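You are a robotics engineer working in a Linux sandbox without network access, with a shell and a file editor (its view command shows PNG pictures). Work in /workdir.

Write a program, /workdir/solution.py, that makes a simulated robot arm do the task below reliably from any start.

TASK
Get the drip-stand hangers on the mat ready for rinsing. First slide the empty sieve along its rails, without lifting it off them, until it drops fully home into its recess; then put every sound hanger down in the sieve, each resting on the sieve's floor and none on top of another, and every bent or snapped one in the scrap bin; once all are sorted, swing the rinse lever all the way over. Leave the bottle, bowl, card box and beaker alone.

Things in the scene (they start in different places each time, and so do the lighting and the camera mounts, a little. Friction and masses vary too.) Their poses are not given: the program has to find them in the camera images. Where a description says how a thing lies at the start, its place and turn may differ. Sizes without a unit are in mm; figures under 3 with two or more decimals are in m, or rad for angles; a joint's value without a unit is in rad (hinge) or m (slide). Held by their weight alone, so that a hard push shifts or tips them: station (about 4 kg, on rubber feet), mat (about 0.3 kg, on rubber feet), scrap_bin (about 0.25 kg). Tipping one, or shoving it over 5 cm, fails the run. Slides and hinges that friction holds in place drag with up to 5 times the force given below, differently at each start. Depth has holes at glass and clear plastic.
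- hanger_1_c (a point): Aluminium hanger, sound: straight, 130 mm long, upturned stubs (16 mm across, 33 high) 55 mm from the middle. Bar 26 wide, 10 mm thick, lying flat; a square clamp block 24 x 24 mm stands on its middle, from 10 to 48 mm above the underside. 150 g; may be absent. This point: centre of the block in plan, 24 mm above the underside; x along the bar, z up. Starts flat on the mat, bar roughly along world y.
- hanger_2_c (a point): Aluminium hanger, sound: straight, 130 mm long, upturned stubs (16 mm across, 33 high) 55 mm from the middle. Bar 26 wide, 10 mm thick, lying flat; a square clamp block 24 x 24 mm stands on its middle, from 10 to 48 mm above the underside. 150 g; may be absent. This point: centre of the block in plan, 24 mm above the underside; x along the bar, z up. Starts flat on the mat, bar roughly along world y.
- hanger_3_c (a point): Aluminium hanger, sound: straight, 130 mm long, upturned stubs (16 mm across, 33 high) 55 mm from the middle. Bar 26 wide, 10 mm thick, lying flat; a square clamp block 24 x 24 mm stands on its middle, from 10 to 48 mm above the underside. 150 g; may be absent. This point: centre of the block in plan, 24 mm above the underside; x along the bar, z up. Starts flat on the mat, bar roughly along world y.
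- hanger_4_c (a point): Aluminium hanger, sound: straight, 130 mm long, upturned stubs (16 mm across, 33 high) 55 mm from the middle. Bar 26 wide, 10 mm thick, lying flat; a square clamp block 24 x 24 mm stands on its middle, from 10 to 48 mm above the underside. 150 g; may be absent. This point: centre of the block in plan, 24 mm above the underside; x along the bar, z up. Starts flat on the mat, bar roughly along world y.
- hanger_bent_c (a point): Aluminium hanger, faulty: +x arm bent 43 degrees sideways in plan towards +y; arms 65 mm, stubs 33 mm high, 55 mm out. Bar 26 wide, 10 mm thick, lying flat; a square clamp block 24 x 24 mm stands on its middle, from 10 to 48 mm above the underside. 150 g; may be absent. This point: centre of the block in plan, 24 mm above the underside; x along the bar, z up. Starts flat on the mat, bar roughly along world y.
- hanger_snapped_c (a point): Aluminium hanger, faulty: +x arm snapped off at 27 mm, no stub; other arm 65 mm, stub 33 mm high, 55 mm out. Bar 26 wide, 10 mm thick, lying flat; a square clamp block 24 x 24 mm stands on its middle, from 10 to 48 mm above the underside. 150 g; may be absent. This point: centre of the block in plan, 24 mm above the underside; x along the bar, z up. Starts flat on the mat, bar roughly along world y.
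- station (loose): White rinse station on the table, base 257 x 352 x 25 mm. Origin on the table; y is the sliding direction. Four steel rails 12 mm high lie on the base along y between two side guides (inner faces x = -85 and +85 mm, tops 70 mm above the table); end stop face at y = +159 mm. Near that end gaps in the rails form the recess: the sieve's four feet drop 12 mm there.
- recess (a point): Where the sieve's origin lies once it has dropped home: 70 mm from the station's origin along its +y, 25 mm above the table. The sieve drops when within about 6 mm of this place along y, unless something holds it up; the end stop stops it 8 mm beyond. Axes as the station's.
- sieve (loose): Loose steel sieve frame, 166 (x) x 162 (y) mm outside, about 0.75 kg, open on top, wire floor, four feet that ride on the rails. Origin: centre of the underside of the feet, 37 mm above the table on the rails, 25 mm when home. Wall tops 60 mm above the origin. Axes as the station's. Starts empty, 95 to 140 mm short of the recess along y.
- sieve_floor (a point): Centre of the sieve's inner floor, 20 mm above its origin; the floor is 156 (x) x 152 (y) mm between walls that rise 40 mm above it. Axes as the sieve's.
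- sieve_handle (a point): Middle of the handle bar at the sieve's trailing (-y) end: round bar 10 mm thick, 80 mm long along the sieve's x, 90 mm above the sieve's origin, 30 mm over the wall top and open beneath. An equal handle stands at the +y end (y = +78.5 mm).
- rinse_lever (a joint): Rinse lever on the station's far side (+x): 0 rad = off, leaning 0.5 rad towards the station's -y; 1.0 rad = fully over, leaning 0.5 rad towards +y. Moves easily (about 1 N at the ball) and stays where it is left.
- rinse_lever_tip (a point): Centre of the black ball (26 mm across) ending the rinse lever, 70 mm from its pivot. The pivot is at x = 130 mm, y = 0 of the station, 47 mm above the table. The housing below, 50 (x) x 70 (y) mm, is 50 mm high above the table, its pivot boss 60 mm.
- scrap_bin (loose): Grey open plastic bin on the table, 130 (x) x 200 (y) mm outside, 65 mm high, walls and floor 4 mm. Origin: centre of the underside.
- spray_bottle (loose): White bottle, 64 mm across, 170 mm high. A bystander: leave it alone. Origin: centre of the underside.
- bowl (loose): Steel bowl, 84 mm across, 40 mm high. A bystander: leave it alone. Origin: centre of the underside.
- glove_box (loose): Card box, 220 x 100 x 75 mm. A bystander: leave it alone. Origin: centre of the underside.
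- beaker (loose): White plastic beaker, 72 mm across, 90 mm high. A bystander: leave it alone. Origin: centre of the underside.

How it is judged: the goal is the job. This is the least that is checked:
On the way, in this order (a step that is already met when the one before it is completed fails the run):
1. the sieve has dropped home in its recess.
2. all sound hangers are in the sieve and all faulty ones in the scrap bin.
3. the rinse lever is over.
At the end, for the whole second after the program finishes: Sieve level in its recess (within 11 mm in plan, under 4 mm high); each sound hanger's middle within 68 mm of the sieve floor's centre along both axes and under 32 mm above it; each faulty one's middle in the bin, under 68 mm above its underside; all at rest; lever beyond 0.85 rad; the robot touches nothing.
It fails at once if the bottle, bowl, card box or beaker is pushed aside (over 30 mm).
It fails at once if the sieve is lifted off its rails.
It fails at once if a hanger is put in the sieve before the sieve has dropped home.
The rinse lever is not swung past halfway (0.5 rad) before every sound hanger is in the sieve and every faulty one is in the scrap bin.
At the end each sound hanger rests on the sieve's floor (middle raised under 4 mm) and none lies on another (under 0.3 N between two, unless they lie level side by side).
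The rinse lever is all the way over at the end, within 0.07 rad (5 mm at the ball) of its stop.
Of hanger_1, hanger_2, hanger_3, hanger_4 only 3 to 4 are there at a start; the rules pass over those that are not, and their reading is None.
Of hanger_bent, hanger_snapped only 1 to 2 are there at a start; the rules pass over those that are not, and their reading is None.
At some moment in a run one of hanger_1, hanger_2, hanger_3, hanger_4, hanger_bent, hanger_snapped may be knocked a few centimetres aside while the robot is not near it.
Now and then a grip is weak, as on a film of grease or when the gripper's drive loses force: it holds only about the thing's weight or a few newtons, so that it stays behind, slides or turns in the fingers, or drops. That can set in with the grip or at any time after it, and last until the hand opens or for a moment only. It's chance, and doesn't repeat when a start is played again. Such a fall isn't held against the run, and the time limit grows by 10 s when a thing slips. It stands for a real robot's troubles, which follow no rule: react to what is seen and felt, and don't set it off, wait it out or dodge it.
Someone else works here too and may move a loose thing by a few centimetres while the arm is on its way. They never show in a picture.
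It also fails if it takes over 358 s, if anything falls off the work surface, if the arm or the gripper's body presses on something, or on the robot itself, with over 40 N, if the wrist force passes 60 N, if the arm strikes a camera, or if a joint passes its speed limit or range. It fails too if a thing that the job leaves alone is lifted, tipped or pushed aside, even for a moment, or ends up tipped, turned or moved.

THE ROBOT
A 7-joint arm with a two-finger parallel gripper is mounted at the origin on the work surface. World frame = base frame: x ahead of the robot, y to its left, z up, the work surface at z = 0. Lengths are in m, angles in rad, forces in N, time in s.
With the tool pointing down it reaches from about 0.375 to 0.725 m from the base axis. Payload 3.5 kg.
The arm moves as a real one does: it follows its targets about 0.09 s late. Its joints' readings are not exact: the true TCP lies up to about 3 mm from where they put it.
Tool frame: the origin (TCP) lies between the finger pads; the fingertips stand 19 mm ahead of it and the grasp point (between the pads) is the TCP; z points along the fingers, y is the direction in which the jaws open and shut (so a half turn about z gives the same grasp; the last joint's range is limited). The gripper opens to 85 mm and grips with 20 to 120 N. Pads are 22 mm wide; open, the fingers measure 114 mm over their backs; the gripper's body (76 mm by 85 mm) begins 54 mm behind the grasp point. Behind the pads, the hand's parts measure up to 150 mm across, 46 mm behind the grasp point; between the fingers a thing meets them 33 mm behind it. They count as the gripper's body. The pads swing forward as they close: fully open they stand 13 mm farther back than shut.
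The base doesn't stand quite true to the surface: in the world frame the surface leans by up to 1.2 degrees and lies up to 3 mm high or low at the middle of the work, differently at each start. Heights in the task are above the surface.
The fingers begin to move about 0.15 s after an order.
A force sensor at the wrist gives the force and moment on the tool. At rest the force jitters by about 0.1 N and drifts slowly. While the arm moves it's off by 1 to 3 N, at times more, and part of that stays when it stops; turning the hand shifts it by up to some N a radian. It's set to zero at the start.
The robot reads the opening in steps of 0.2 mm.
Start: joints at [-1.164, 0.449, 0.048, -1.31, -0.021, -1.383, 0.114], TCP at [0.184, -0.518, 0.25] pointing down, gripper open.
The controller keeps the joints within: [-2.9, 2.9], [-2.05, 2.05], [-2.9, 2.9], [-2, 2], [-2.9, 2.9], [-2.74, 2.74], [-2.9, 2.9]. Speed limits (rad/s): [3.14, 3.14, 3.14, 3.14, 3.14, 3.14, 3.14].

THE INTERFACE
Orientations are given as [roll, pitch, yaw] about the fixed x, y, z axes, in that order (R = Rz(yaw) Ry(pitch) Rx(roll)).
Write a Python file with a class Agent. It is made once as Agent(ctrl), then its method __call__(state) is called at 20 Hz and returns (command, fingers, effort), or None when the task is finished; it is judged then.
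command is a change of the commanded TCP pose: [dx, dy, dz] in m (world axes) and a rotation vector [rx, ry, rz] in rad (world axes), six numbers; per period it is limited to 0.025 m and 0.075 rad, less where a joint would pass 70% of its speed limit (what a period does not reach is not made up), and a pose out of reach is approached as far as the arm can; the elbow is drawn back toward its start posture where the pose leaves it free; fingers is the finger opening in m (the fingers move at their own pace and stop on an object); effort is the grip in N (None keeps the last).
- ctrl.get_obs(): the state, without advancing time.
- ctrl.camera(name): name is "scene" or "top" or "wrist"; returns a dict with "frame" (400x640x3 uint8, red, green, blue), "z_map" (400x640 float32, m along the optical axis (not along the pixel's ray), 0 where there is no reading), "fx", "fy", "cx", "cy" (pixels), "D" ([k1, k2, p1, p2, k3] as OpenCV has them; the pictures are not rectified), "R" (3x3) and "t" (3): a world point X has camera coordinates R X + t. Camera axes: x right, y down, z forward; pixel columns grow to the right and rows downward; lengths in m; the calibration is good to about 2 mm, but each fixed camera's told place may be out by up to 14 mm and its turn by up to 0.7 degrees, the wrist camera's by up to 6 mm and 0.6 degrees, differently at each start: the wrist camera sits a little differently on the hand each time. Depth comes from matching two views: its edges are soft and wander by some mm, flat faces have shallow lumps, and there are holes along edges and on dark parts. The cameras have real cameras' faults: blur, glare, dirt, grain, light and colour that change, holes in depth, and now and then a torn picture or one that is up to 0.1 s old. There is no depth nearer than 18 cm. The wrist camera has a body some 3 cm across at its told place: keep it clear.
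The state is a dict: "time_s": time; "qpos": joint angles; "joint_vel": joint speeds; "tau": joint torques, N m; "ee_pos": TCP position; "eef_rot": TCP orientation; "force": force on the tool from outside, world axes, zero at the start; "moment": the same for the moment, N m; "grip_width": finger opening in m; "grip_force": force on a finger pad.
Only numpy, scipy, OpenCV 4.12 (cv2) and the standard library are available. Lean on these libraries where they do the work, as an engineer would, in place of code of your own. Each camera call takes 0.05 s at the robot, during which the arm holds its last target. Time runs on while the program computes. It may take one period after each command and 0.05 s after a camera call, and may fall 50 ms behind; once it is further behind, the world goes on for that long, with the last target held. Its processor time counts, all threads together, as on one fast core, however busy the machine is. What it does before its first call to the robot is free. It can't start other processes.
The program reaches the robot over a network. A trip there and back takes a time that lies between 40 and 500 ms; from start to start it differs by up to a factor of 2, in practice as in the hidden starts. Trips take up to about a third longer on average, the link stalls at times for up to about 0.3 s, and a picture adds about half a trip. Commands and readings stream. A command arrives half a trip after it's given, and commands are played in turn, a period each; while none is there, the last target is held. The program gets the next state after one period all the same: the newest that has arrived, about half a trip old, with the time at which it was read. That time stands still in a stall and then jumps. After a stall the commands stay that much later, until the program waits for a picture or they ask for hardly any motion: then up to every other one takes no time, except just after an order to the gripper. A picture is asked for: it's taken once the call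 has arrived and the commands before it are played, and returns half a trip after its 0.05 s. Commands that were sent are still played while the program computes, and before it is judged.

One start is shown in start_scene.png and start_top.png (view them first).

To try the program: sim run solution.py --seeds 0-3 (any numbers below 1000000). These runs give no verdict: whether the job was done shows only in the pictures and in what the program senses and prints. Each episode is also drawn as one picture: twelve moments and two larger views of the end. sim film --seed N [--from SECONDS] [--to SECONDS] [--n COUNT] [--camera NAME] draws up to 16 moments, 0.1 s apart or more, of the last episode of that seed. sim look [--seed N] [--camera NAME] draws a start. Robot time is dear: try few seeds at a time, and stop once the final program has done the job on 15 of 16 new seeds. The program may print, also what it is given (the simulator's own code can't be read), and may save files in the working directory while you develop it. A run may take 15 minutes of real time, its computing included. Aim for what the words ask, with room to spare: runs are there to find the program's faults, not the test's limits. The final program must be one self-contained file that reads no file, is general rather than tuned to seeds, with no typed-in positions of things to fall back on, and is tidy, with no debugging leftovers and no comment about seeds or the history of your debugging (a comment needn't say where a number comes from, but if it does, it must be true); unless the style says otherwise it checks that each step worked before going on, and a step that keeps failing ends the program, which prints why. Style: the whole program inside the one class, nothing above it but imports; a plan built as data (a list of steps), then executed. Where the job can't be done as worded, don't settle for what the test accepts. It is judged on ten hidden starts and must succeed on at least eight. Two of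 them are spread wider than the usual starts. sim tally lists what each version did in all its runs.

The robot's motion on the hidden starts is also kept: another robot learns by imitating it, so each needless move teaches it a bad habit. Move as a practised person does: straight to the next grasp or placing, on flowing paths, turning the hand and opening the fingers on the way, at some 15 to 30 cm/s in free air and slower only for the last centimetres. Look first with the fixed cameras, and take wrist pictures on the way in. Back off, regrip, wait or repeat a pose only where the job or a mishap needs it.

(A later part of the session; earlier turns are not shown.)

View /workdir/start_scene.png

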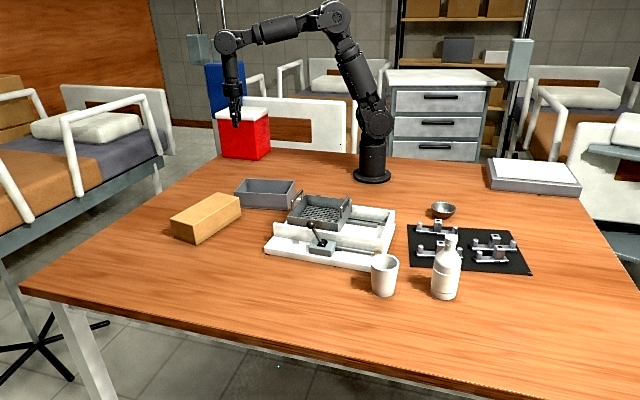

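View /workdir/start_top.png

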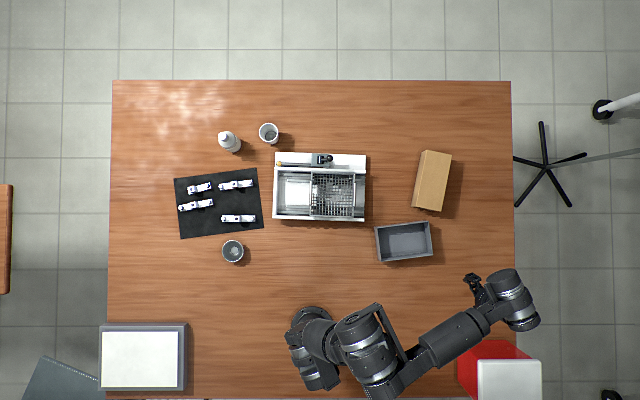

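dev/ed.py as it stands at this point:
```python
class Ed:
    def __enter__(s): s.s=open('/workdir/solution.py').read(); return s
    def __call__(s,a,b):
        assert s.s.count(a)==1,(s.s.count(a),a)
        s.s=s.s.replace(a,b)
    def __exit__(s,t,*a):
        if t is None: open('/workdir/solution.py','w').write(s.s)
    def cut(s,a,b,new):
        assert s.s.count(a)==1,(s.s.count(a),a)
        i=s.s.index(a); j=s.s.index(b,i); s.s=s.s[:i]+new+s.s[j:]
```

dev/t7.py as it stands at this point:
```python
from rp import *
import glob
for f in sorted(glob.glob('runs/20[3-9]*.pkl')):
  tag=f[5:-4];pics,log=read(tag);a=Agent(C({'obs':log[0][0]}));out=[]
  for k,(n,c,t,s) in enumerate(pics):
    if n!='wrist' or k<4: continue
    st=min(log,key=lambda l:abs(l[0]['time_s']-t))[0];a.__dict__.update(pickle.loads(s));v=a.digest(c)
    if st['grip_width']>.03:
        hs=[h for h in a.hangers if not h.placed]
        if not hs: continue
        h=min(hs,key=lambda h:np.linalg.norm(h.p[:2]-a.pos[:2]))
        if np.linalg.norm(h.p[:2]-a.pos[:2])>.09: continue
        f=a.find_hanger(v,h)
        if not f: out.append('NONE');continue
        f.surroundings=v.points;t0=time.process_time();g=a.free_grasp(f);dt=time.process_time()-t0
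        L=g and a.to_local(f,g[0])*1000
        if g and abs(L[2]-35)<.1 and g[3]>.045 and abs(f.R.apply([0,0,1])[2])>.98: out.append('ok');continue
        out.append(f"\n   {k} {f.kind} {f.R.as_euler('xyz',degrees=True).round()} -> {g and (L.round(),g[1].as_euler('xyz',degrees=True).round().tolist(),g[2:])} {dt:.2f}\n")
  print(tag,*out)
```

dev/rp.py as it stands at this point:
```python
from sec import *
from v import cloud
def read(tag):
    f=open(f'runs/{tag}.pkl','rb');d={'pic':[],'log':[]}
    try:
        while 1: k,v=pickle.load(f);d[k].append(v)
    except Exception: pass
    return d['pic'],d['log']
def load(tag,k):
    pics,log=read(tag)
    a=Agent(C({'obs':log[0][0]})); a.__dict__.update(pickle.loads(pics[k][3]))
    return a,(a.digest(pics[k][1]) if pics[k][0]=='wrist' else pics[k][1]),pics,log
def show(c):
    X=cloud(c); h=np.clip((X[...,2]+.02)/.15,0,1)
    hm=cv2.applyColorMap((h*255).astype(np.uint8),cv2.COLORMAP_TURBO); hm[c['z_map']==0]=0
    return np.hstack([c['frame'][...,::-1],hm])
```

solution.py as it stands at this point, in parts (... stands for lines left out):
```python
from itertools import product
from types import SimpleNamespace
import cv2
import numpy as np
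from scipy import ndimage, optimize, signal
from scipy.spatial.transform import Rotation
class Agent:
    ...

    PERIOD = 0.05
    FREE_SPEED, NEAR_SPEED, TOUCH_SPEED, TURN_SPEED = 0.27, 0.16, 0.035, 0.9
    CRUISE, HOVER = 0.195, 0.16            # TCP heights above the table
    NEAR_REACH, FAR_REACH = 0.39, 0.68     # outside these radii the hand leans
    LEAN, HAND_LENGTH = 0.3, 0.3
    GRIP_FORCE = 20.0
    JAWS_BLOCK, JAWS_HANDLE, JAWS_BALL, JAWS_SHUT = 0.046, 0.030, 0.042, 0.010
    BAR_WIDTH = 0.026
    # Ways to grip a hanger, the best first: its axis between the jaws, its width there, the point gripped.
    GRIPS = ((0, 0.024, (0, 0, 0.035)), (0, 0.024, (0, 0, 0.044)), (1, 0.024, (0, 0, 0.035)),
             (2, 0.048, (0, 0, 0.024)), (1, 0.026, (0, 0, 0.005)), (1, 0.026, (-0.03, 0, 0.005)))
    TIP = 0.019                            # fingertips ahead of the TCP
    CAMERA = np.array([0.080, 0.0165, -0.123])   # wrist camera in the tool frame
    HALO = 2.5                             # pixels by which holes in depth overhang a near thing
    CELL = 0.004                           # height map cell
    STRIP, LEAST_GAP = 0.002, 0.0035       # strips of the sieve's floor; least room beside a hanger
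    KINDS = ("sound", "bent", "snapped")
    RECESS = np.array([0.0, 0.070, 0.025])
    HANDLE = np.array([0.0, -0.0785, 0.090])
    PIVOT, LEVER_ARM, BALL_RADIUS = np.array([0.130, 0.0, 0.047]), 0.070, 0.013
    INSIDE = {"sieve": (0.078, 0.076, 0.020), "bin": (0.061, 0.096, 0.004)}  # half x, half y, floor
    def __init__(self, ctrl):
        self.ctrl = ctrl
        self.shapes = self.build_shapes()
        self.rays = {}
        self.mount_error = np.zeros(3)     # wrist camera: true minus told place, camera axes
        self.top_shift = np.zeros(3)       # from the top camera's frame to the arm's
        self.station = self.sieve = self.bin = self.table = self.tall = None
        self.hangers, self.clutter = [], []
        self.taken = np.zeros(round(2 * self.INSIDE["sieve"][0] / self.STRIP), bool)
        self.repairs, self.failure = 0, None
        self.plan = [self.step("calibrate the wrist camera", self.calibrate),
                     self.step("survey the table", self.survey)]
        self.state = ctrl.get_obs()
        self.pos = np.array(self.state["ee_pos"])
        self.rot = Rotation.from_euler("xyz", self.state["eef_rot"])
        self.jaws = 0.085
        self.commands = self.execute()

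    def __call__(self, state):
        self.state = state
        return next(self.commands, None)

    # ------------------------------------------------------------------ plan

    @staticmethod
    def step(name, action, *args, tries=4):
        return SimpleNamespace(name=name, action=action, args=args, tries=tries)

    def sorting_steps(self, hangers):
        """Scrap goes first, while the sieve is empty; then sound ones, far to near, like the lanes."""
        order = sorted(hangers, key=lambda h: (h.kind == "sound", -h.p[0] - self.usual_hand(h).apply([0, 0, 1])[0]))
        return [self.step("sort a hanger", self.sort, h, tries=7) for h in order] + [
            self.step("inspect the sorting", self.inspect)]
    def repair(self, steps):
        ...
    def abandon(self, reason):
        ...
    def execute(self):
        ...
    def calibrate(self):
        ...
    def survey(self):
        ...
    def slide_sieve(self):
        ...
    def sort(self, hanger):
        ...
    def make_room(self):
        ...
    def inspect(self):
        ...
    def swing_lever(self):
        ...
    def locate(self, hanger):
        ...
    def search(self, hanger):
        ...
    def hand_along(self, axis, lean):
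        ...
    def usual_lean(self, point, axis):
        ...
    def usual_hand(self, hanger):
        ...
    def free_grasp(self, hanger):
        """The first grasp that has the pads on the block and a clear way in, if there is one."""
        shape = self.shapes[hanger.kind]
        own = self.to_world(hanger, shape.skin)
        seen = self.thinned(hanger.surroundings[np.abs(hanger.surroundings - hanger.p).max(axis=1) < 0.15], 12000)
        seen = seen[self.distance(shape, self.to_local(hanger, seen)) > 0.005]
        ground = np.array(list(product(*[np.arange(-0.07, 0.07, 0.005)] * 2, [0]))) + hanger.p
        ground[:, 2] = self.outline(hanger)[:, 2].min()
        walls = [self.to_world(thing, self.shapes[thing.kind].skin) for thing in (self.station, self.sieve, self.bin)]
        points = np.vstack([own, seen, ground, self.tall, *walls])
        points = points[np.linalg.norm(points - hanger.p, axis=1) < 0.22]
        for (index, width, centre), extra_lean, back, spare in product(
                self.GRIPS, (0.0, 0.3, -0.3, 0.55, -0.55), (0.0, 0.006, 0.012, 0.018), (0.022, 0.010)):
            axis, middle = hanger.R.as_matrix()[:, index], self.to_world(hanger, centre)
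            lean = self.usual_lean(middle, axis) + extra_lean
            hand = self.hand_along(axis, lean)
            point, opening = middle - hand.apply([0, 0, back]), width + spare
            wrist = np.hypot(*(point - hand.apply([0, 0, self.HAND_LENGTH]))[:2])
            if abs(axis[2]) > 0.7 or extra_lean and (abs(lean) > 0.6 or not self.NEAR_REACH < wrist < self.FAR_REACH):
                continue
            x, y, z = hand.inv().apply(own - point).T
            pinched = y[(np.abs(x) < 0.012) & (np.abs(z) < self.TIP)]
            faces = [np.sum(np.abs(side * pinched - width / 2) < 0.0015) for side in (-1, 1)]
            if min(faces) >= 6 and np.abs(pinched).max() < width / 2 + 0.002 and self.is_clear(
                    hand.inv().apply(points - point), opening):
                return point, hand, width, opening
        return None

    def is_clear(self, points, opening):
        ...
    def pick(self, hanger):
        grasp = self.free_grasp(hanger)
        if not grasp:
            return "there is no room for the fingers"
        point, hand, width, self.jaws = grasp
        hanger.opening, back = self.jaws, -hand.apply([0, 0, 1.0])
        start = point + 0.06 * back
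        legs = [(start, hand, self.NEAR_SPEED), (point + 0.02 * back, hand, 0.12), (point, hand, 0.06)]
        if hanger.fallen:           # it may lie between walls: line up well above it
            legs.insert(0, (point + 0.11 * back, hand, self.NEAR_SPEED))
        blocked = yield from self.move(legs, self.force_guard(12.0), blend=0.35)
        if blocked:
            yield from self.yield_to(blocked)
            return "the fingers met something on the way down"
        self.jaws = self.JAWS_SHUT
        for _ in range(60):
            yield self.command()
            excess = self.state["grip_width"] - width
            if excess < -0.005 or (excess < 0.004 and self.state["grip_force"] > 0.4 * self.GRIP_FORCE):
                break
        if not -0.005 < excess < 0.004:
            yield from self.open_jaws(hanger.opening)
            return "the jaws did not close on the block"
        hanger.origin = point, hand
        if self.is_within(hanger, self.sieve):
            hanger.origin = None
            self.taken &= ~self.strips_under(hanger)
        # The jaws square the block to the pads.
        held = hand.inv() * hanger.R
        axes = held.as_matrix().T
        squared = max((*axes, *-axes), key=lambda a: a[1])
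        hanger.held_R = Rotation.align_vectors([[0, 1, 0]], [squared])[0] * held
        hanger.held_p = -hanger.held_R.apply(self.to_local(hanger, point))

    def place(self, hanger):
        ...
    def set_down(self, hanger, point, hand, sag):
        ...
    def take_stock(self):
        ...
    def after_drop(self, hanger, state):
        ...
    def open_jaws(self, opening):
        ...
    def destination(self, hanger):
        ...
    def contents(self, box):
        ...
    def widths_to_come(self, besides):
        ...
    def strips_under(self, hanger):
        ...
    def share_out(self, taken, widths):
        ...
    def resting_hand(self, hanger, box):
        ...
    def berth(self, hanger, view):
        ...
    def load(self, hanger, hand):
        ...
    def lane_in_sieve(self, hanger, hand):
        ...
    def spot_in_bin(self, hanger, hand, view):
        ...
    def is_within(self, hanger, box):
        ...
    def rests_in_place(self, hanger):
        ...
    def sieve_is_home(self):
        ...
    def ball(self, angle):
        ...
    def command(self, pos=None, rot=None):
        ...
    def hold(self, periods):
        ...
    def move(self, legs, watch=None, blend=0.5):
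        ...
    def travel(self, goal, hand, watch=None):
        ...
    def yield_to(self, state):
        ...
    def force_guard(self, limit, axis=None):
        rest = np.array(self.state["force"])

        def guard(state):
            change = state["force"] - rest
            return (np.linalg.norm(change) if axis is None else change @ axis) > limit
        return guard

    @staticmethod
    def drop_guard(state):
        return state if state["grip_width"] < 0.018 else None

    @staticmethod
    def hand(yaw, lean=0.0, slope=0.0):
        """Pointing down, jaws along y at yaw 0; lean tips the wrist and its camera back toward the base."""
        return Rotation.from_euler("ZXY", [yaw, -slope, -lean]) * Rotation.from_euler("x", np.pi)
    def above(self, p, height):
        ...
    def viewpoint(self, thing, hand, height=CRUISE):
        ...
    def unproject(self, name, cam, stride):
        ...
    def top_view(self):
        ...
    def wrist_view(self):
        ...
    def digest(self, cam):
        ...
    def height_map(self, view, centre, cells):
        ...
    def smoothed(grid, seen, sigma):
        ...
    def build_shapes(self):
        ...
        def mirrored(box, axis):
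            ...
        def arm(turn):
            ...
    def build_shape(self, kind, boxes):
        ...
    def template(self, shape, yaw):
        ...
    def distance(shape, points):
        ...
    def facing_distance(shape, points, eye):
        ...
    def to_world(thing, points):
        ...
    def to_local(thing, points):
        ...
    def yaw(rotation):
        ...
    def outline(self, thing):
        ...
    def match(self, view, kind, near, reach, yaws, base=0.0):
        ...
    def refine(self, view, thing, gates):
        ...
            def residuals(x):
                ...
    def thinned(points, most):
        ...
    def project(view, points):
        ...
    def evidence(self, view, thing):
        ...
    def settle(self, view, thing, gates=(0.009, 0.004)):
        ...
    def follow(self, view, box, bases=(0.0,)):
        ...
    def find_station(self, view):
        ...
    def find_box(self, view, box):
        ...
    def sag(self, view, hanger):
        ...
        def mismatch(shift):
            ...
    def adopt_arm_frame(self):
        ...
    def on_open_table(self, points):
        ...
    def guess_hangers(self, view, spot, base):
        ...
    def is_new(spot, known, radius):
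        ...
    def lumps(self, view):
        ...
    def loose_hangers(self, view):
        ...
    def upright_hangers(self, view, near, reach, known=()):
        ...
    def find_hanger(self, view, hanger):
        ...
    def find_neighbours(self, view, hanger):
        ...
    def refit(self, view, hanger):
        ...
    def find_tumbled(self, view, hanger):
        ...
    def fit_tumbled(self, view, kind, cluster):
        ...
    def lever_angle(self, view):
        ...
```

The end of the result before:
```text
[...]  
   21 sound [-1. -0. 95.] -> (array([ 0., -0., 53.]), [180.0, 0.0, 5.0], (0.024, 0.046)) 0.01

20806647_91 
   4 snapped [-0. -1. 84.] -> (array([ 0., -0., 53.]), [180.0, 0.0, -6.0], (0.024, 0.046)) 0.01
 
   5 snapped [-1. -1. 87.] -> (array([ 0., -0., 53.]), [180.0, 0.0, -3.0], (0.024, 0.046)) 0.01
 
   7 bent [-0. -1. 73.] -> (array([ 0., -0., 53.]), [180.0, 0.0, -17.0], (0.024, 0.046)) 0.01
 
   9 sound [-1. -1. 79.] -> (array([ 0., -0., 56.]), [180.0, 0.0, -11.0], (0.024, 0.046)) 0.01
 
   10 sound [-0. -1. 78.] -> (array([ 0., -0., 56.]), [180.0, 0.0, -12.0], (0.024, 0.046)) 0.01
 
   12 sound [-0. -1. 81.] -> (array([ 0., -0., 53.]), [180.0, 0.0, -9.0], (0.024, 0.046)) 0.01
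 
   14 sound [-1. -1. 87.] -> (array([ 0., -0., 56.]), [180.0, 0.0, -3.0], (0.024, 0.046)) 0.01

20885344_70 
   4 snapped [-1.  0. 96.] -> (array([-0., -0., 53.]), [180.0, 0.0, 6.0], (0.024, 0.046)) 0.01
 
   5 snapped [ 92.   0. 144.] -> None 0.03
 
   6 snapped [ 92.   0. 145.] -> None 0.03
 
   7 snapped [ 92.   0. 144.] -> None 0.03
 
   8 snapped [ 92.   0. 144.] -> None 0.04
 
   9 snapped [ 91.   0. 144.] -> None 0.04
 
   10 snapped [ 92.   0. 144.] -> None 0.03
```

```bash
cd /workdir/dev; python3 - <<'E'
from ed import *
with Ed() as rep:
  rep("(np.abs(x) < 0.012) & (np.abs(z) < self.TIP)]","(np.abs(x) < 0.012) & (np.abs(y) < opening / 2) & (np.abs(z) < self.TIP)]")
E
OMP_NUM_THREADS=1 python3 t7.py | grep -v '^ *$'
cat > t8.py <<'E'
from rp import *
import glob,copy
exec(open('syn.py').read().split('rng=')[0])
rng=np.random.default_rng(1)
a,v0,pics,log=load('20885344_70',3);a.find_box(v0,a.sieve);n=0
for i in range(90):
    kind=a.KINDS[i%3];roll=[np.pi/2,-np.pi/2,0,np.pi,0][i//3%5]
    for _ in range(200):
        th=SimpleNamespace(kind=kind,R=Rotation.from_euler('xyz',[roll,0,rng.uniform(-3.1,3.1)]),p=np.zeros(3))
        c=a.to_world(a.sieve,[*rng.uniform(-.06,.06,2),.02]);O=a.outline(th);th.p=c-np.r_[O.mean(0)[:2],O[:,2].min()]
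        if (np.abs(a.to_local(a.sieve,a.outline(th))[:,:2])<[.078,.076]).all():break
    th.surroundings=v0.points;t=time.process_time();g=a.free_grasp(th)
    if not g:n+=1;print(kind,round(np.degrees(roll)),round(time.process_time()-t,2))
print(n)
E
python3 t8.py
```

```text
20337962_34 ok ok ok ok ok
20436939_86 ok ok ok ok ok ok ok
20436950_6 ok ok ok ok ok
20436978_7 ok ok ok ok ok ok ok
20437035_54 ok ok ok ok ok ok
20519972_85 ok NONE NONE ok ok ok ok
20548062_44 ok ok ok ok ok ok
20551528_85 ok ok ok ok ok
20771462_23 ok 
   6 snapped [92. -2. 96.] -> (array([ 1., 17., 29.]), [180.0, -17.0, 6.0], (0.024, 0.046)) 0.01
 ok ok ok ok ok
20771469_98 ok 
   5 bent [-109.  -21.   72.] -> (array([ -0., -10.,  28.]), [-158.0, 16.0, -11.0], (0.024, 0.046)) 0.01
20771537_37 ok ok ok ok ok ok ok ok
20771552_66 ok 
   5 snapped [ 90.   1. 132.] -> (array([-0., 12., 35.]), [180.0, 0.0, 42.0], (0.024, 0.034)) 0.01
   6 snapped [ 90.   0. 135.] -> (array([-0., 12., 35.]), [180.0, 0.0, 45.0], (0.024, 0.034)) 0.01
 ok ok ok ok ok ok ok ok ok
20806647_91 ok ok ok ok ok ok ok
20885344_70 ok 
   5 snapped [ 92.   0. 144.] -> None 0.05
   6 snapped [ 92.   0. 145.] -> None 0.06
   7 snapped [ 92.   0. 144.] -> None 0.05
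   8 snapped [ 92.   0. 144.] -> None 0.06
   9 snapped [ 91.   0. 144.] -> None 0.05
   10 snapped [ 92.   0. 144.] -> None 0.05
/workdir/dev/../solution.py:303: RuntimeWarning: invalid value encountered in arcsin
  slope = np.arcsin(axis[2])
Traceback (most recent call last):
  File "/workdir/dev/t8.py", line 12, in <module>
    th.surroundings=v0.points;t=time.process_time();g=a.free_grasp(th)
                                                      ~~~~~~~~~~~~^^^^
  File "/workdir/dev/../solution.py", line 335, in free_grasp
    lean = self.usual_lean(middle, axis) + extra_lean
           ~~~~~~~~~~~~~~~^^^^^^^^^^^^^^
  File "/workdir/dev/../solution.py", line 312, in usual_lean
    offset = self.tall - (point + self.hand_along(axis, lean).apply(self.CAMERA))
                                  ~~~~~~~~~~~~~~~^^^^^^^^^^^^
  File "/workdir/dev/../solution.py", line 304, in hand_along
    return self.hand(np.arctan2(axis[0], -axis[1]), lean, slope * (abs(slope) > 0.06))
           ~~~~~~~~~^^^^^^^^^^^^^^^^^^^^^^^^^^^^^^^^^^^^^^^^^^^^^^^^^^^^^^^^^^^^^^^^^^
  File "/workdir/dev/../solution.py", line 692, in hand
    return Rotation.from_euler("ZXY", [yaw, -slope, -lean]) * Rotation.from_euler("x", np.pi)
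           ~~~~~~~~~~~~~~~~~~~~~~~~~~~~~~~~~~~~~~~~~~~~~~~~~^~~~~~~~~~~~~~~~~~~~~~~~~~~~~~~~~
  File "scipy/spatial/transform/_rotation.pyx", line 2692, in scipy.spatial.transform._rotation.Rotation.__mul__
  File "scipy/spatial/transform/_rotation.pyx", line 870, in scipy.spatial.transform._rotation.Rotation.__init__
ValueError: Found zero norm quaternions in `quat`.
```

```bash
cd /workdir/dev; python3 - <<'E'
from ed import *
with Ed() as rep:
  rep('''        for (index, width, centre), extra_lean, back, spare in product(
                self.GRIPS, (0.0''','''        axes = hanger.R.as_matrix().T
        for (index, width, centre), extra_lean, back, spare in product(
                [grip for grip in self.GRIPS if abs(axes[grip[0], 2]) < 0.7],
                (0.0''')
  rep("axis, middle = hanger.R.as_matrix()[:, index],","axis, middle = axes[index],")
  rep("if abs(axis[2]) > 0.7 or extra_lean and","if extra_lean and")
  rep("slope = np.arcsin(axis[2])","slope = np.arctan2(axis[2], np.hypot(*axis[:2]))")
  rep("(1, 0.026, (0, 0, 0.005)), (1, 0.026, (-0.03, 0, 0.005)))","(1, 0.026, (0, 0, 0.005)), (1, 0.026, (-0.03, 0, 0.005)),\n             (2, 0.010, (-0.03, 0, 0.005)), (2, 0.010, (0.03, 0, 0.005)))")
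  rep("JAWS_BLOCK, JAWS_HANDLE, JAWS_BALL, JAWS_SHUT = 0.046, 0.030, 0.042, 0.010","JAWS_BLOCK, JAWS_HANDLE, JAWS_BALL = 0.046, 0.030, 0.042")
  rep("self.jaws = self.JAWS_SHUT","self.jaws, self.held_width = max(width - 0.014, 0.0), width")
  rep('''    @staticmethod
    def drop_guard(state):
        return state if state["grip_width"] < 0.018 else None''','''    def drop_guard(self, state):
        return state if state["grip_width"] < self.held_width - 0.005 else None''')
  rep("self.jaws = 0.085\n","self.jaws, self.held_width = 0.085, 0.0\n")
E
sed -i 's/shut=s.jaws==s.JAWS_SHUT/shut=s.jaws<s.held_width-.005/; s/return r\[0\],0.032/return r[0],s.held_width+.008/; s/uniform(38,85)/uniform(32,62)/; s/in(1,4,7)/in(1,4,6)/' drop.txt
python3 t8.py;python3 t7.py | grep -A2 20885344; python3 mk.py drop.txt; cd ..; sim run dev/logged.py --seeds 20-25
```

```text
bent 90 0.08
sound 180 0.07
sound 180 0.07
3
20885344_70 ok 
   5 snapped [ 92.   0. 144.] -> (array([-30.,  12.,   5.]), [180.0, 0.0, -36.0], (0.01, 0.032)) 0.05
 
seed 20: ran (87.98 s, 5.03 s of it while the program computed)
  peaks (forces smoothed over 0.04 s; joint_speed as a share of its limit): {'wrist_N': 11.44, 'joint_speed': 0.41}; upsets: ['scrap_bin was moved 26 mm at 2.4 s']
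  printed:
    tag 21092788_65
    DROP at [0.392 0.069 0.191] 15.7
    16.4 s, sort a hanger: it slipped from the fingers
    33.0 s, sort a hanger: it stayed behind
    DROP at [0.442 0.019 0.192] 38.7
    39.9 s, sort a hanger: it slipped from the fingers
    DROP at [ 0.469 -0.044  0.194] 54.9
    55.8 s, sort a hanger: it slipped from the fingers
    lever 1.0005788892805683
    Sieve home, hangers sorted, lever over.
    ['so', 'sn', 'so', 'so', 'so']
seed 21: stopped at 30.09 s: the arm or the gripper's body pressed on something with over 40 N (gripper body on scrap_bin_c3) (30.09 s, 1.59 s of it while the program computed)
  peaks (forces smoothed over 0.04 s; joint_speed as a share of its limit): {'wrist_N': 5.5, 'joint_speed': 0.53}
  printed:
    tag 21092871_91
    DROP at [0.396 0.053 0.196] 17.1
    17.9 s, sort a hanger: it slipped from the fingers
seed 22: ran (99.69 s, 4.04 s of it while the program computed)
  peaks (forces smoothed over 0.04 s; joint_speed as a share of its limit): {'wrist_N': 9.02, 'joint_speed': 0.39}
  printed:
    tag 21092810_10
    DROP at [0.466 0.279 0.192] 16.7
    17.6 s, sort a hanger: it slipped from the fingers
    DROP at [0.504 0.104 0.192] 48.5
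    50.3 s, sort a hanger: it slipped from the fingers
    DROP at [0.468 0.184 0.192] 69.2
    70.0 s, sort a hanger: it slipped from the fingers
    lever 0.9687085258363444
    Sieve home, hangers sorted, lever over.
    ['so', 'so', 'so', 'sn', 'so']
seed 23: ran (90.82 s, 6.32 s of it while the program computed)
  peaks (forces smoothed over 0.04 s; joint_speed as a share of its limit): {'wrist_N': 13.67, 'joint_speed': 0.51}; upsets: ['scrap_bin was moved 27 mm at 2.6 s', 'hanger_4 knocked at 29.5 s']
  printed:
    tag 21092812_87
    DROP at [0.435 0.057 0.194] 17.1
    18.1 s, sort a hanger: it slipped from the fingers
    DROP at [0.513 0.054 0.195] 49.7
    50.7 s, sort a hanger: it slipped from the fingers
    DROP at [0.462 0.053 0.194] 69.5
    70.6 s, sort a hanger: it slipped from the fingers
    77.1 s, sort a hanger: it is not on the open table
    lever 1.0032729275877228
    Sieve home, hangers sorted, lever over.
    ['so', 'so', 'so', 'sn', 'so']
seed 24: ran (72.58 s, 3.26 s of it while the program computed)
  peaks (forces smoothed over 0.04 s; joint_speed as a share of its limit): {'wrist_N': 7.37, 'joint_speed': 0.34}; upsets: ['scrap_bin was moved 35 mm at 2.8 s', 'hanger_3 knocked at 26.7 s']
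  printed:
    tag 21139308_57
    DROP at [0.442 0.166 0.2  ] 17.0
    17.9 s, sort a hanger: it slipped from the fingers
    SAG 0.0057 25.95
    DROP at [ 0.51  -0.055  0.196] 49.2
    50.5 s, sort a hanger: it slipped from the fingers
    lever 1.0003076675289817
    Sieve home, hangers sorted, lever over.
    ['so', 'sn', 'so', 'so']
seed 25: stopped at 89.31 s: the program stopped with an error, or used up its computing time (89.31 s, 13.15 s of it while the program computed)
  peaks (forces smoothed over 0.04 s; joint_speed as a share of its limit): {'wrist_N': 13.38, 'joint_speed': 0.62}
  printed:
    Traceback (most recent call last):
      File "/workdir/dev/logged.py", line 1253, in __call__
        r=super().__call__(st)
      File "/workdir/dev/logged.py", line 1222, in __call__
        s.put('log',(st,s.pos.copy(),s.jaws))
        ~~~~~^^^^^^^^^^^^^^^^^^^^^^^^^^^^^^^^
      File "/workdir/dev/logged.py", line 1216, in put
        def put(s,k,v): pickle.dump((k,v),s.fb); s.fb.flush()
                                                 ~~~~~~~~~~^^
    OSError: [Errno 27] File too large
    tag 21223289_70
    DROP at [0.498 0.104 0.194] 16.9
    17.8 s, sort a hanger: it slipped from the fingers
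    41.4 s, sort a hanger: it lies somewhere else
    50.6 s, sort a hanger: it lies somewhere else
    55.2 s, sort a hanger: it lies somewhere else
    59.4 s, sort a hanger: it lies somewhere else
    69.0 s, sort a hanger: it lies somewhere else
    82.0 s, sort a hanger: it lies somewhere else
    Traceback (most recent call last):
      File "/workdir/dev/logged.py", line 1219, in __call__
        try: r=super().__call__(st)
               ~~~~~~~~~~~~~~~~^^^^
      File "/workdir/dev/logged.py", line 66, in __call__
        return next(self.commands, None)
      File "/workdir/dev/logged.py", line 95, in execute
        trouble = yield from step.action(*step.args)
                  ^^^^^^^^^^^^^^^^^^^^^^^^^^^^^^^^^^
      File "/workdir/dev/logged.py", line 189, in sort
        trouble = yield from self.locate(hanger)
                  ^^^^^^^^^^^^^^^^^^^^^^^^^^^^^^
      File "/workdir/dev/logged.py", line 265, in locate
        view = yield from self.wrist_view()
               ^^^^^^^^^^^^^^^^^^^^^^^^^^^^
      File "/workdir/dev/logged.py", line 735, in wrist_view
        cam = self.ctrl.camera("wrist")
      File "/workdir/dev/logged.py", line 1209, in camera
        c=s.c.camera(n); s.a.pics.append(0); s.a.put('pic',(n,c,s.a.state['time_s'],s.a.snap())); return c
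                                             ~~~~~~~^^^^^^^^^^^^^^^^^^^^^^^^^^^^^^^^^^^^^^^^^^^^
      File "/workdir/dev/logged.py", line 1216, in put
        def put(s,k,v): pickle.dump((k,v),s.fb); s.fb.flush()
                        ~~~~~~~~~~~^^^^^^^^^^^^
    OSError: [Errno 27] File too large
    
    Exception ignored in: <_io.BufferedWriter name='/workdir/dev/runs/21223289_70.pkl'>
    OSError: [Errno 27] File too large
seed 20 drawn, picture: /workdir/pics/film_44_20.png
seed 21 drawn, picture: /workdir/pics/film_44_21.png
seed 22 drawn, picture: /workdir/pics/film_44_22.png
seed 23 drawn, picture: /workdir/pics/film_44_23.png
seed 24 drawn, picture: /workdir/pics/film_44_24.png
seed 25 drawn, picture: /workdir/pics/film_44_25.png
6 run
```

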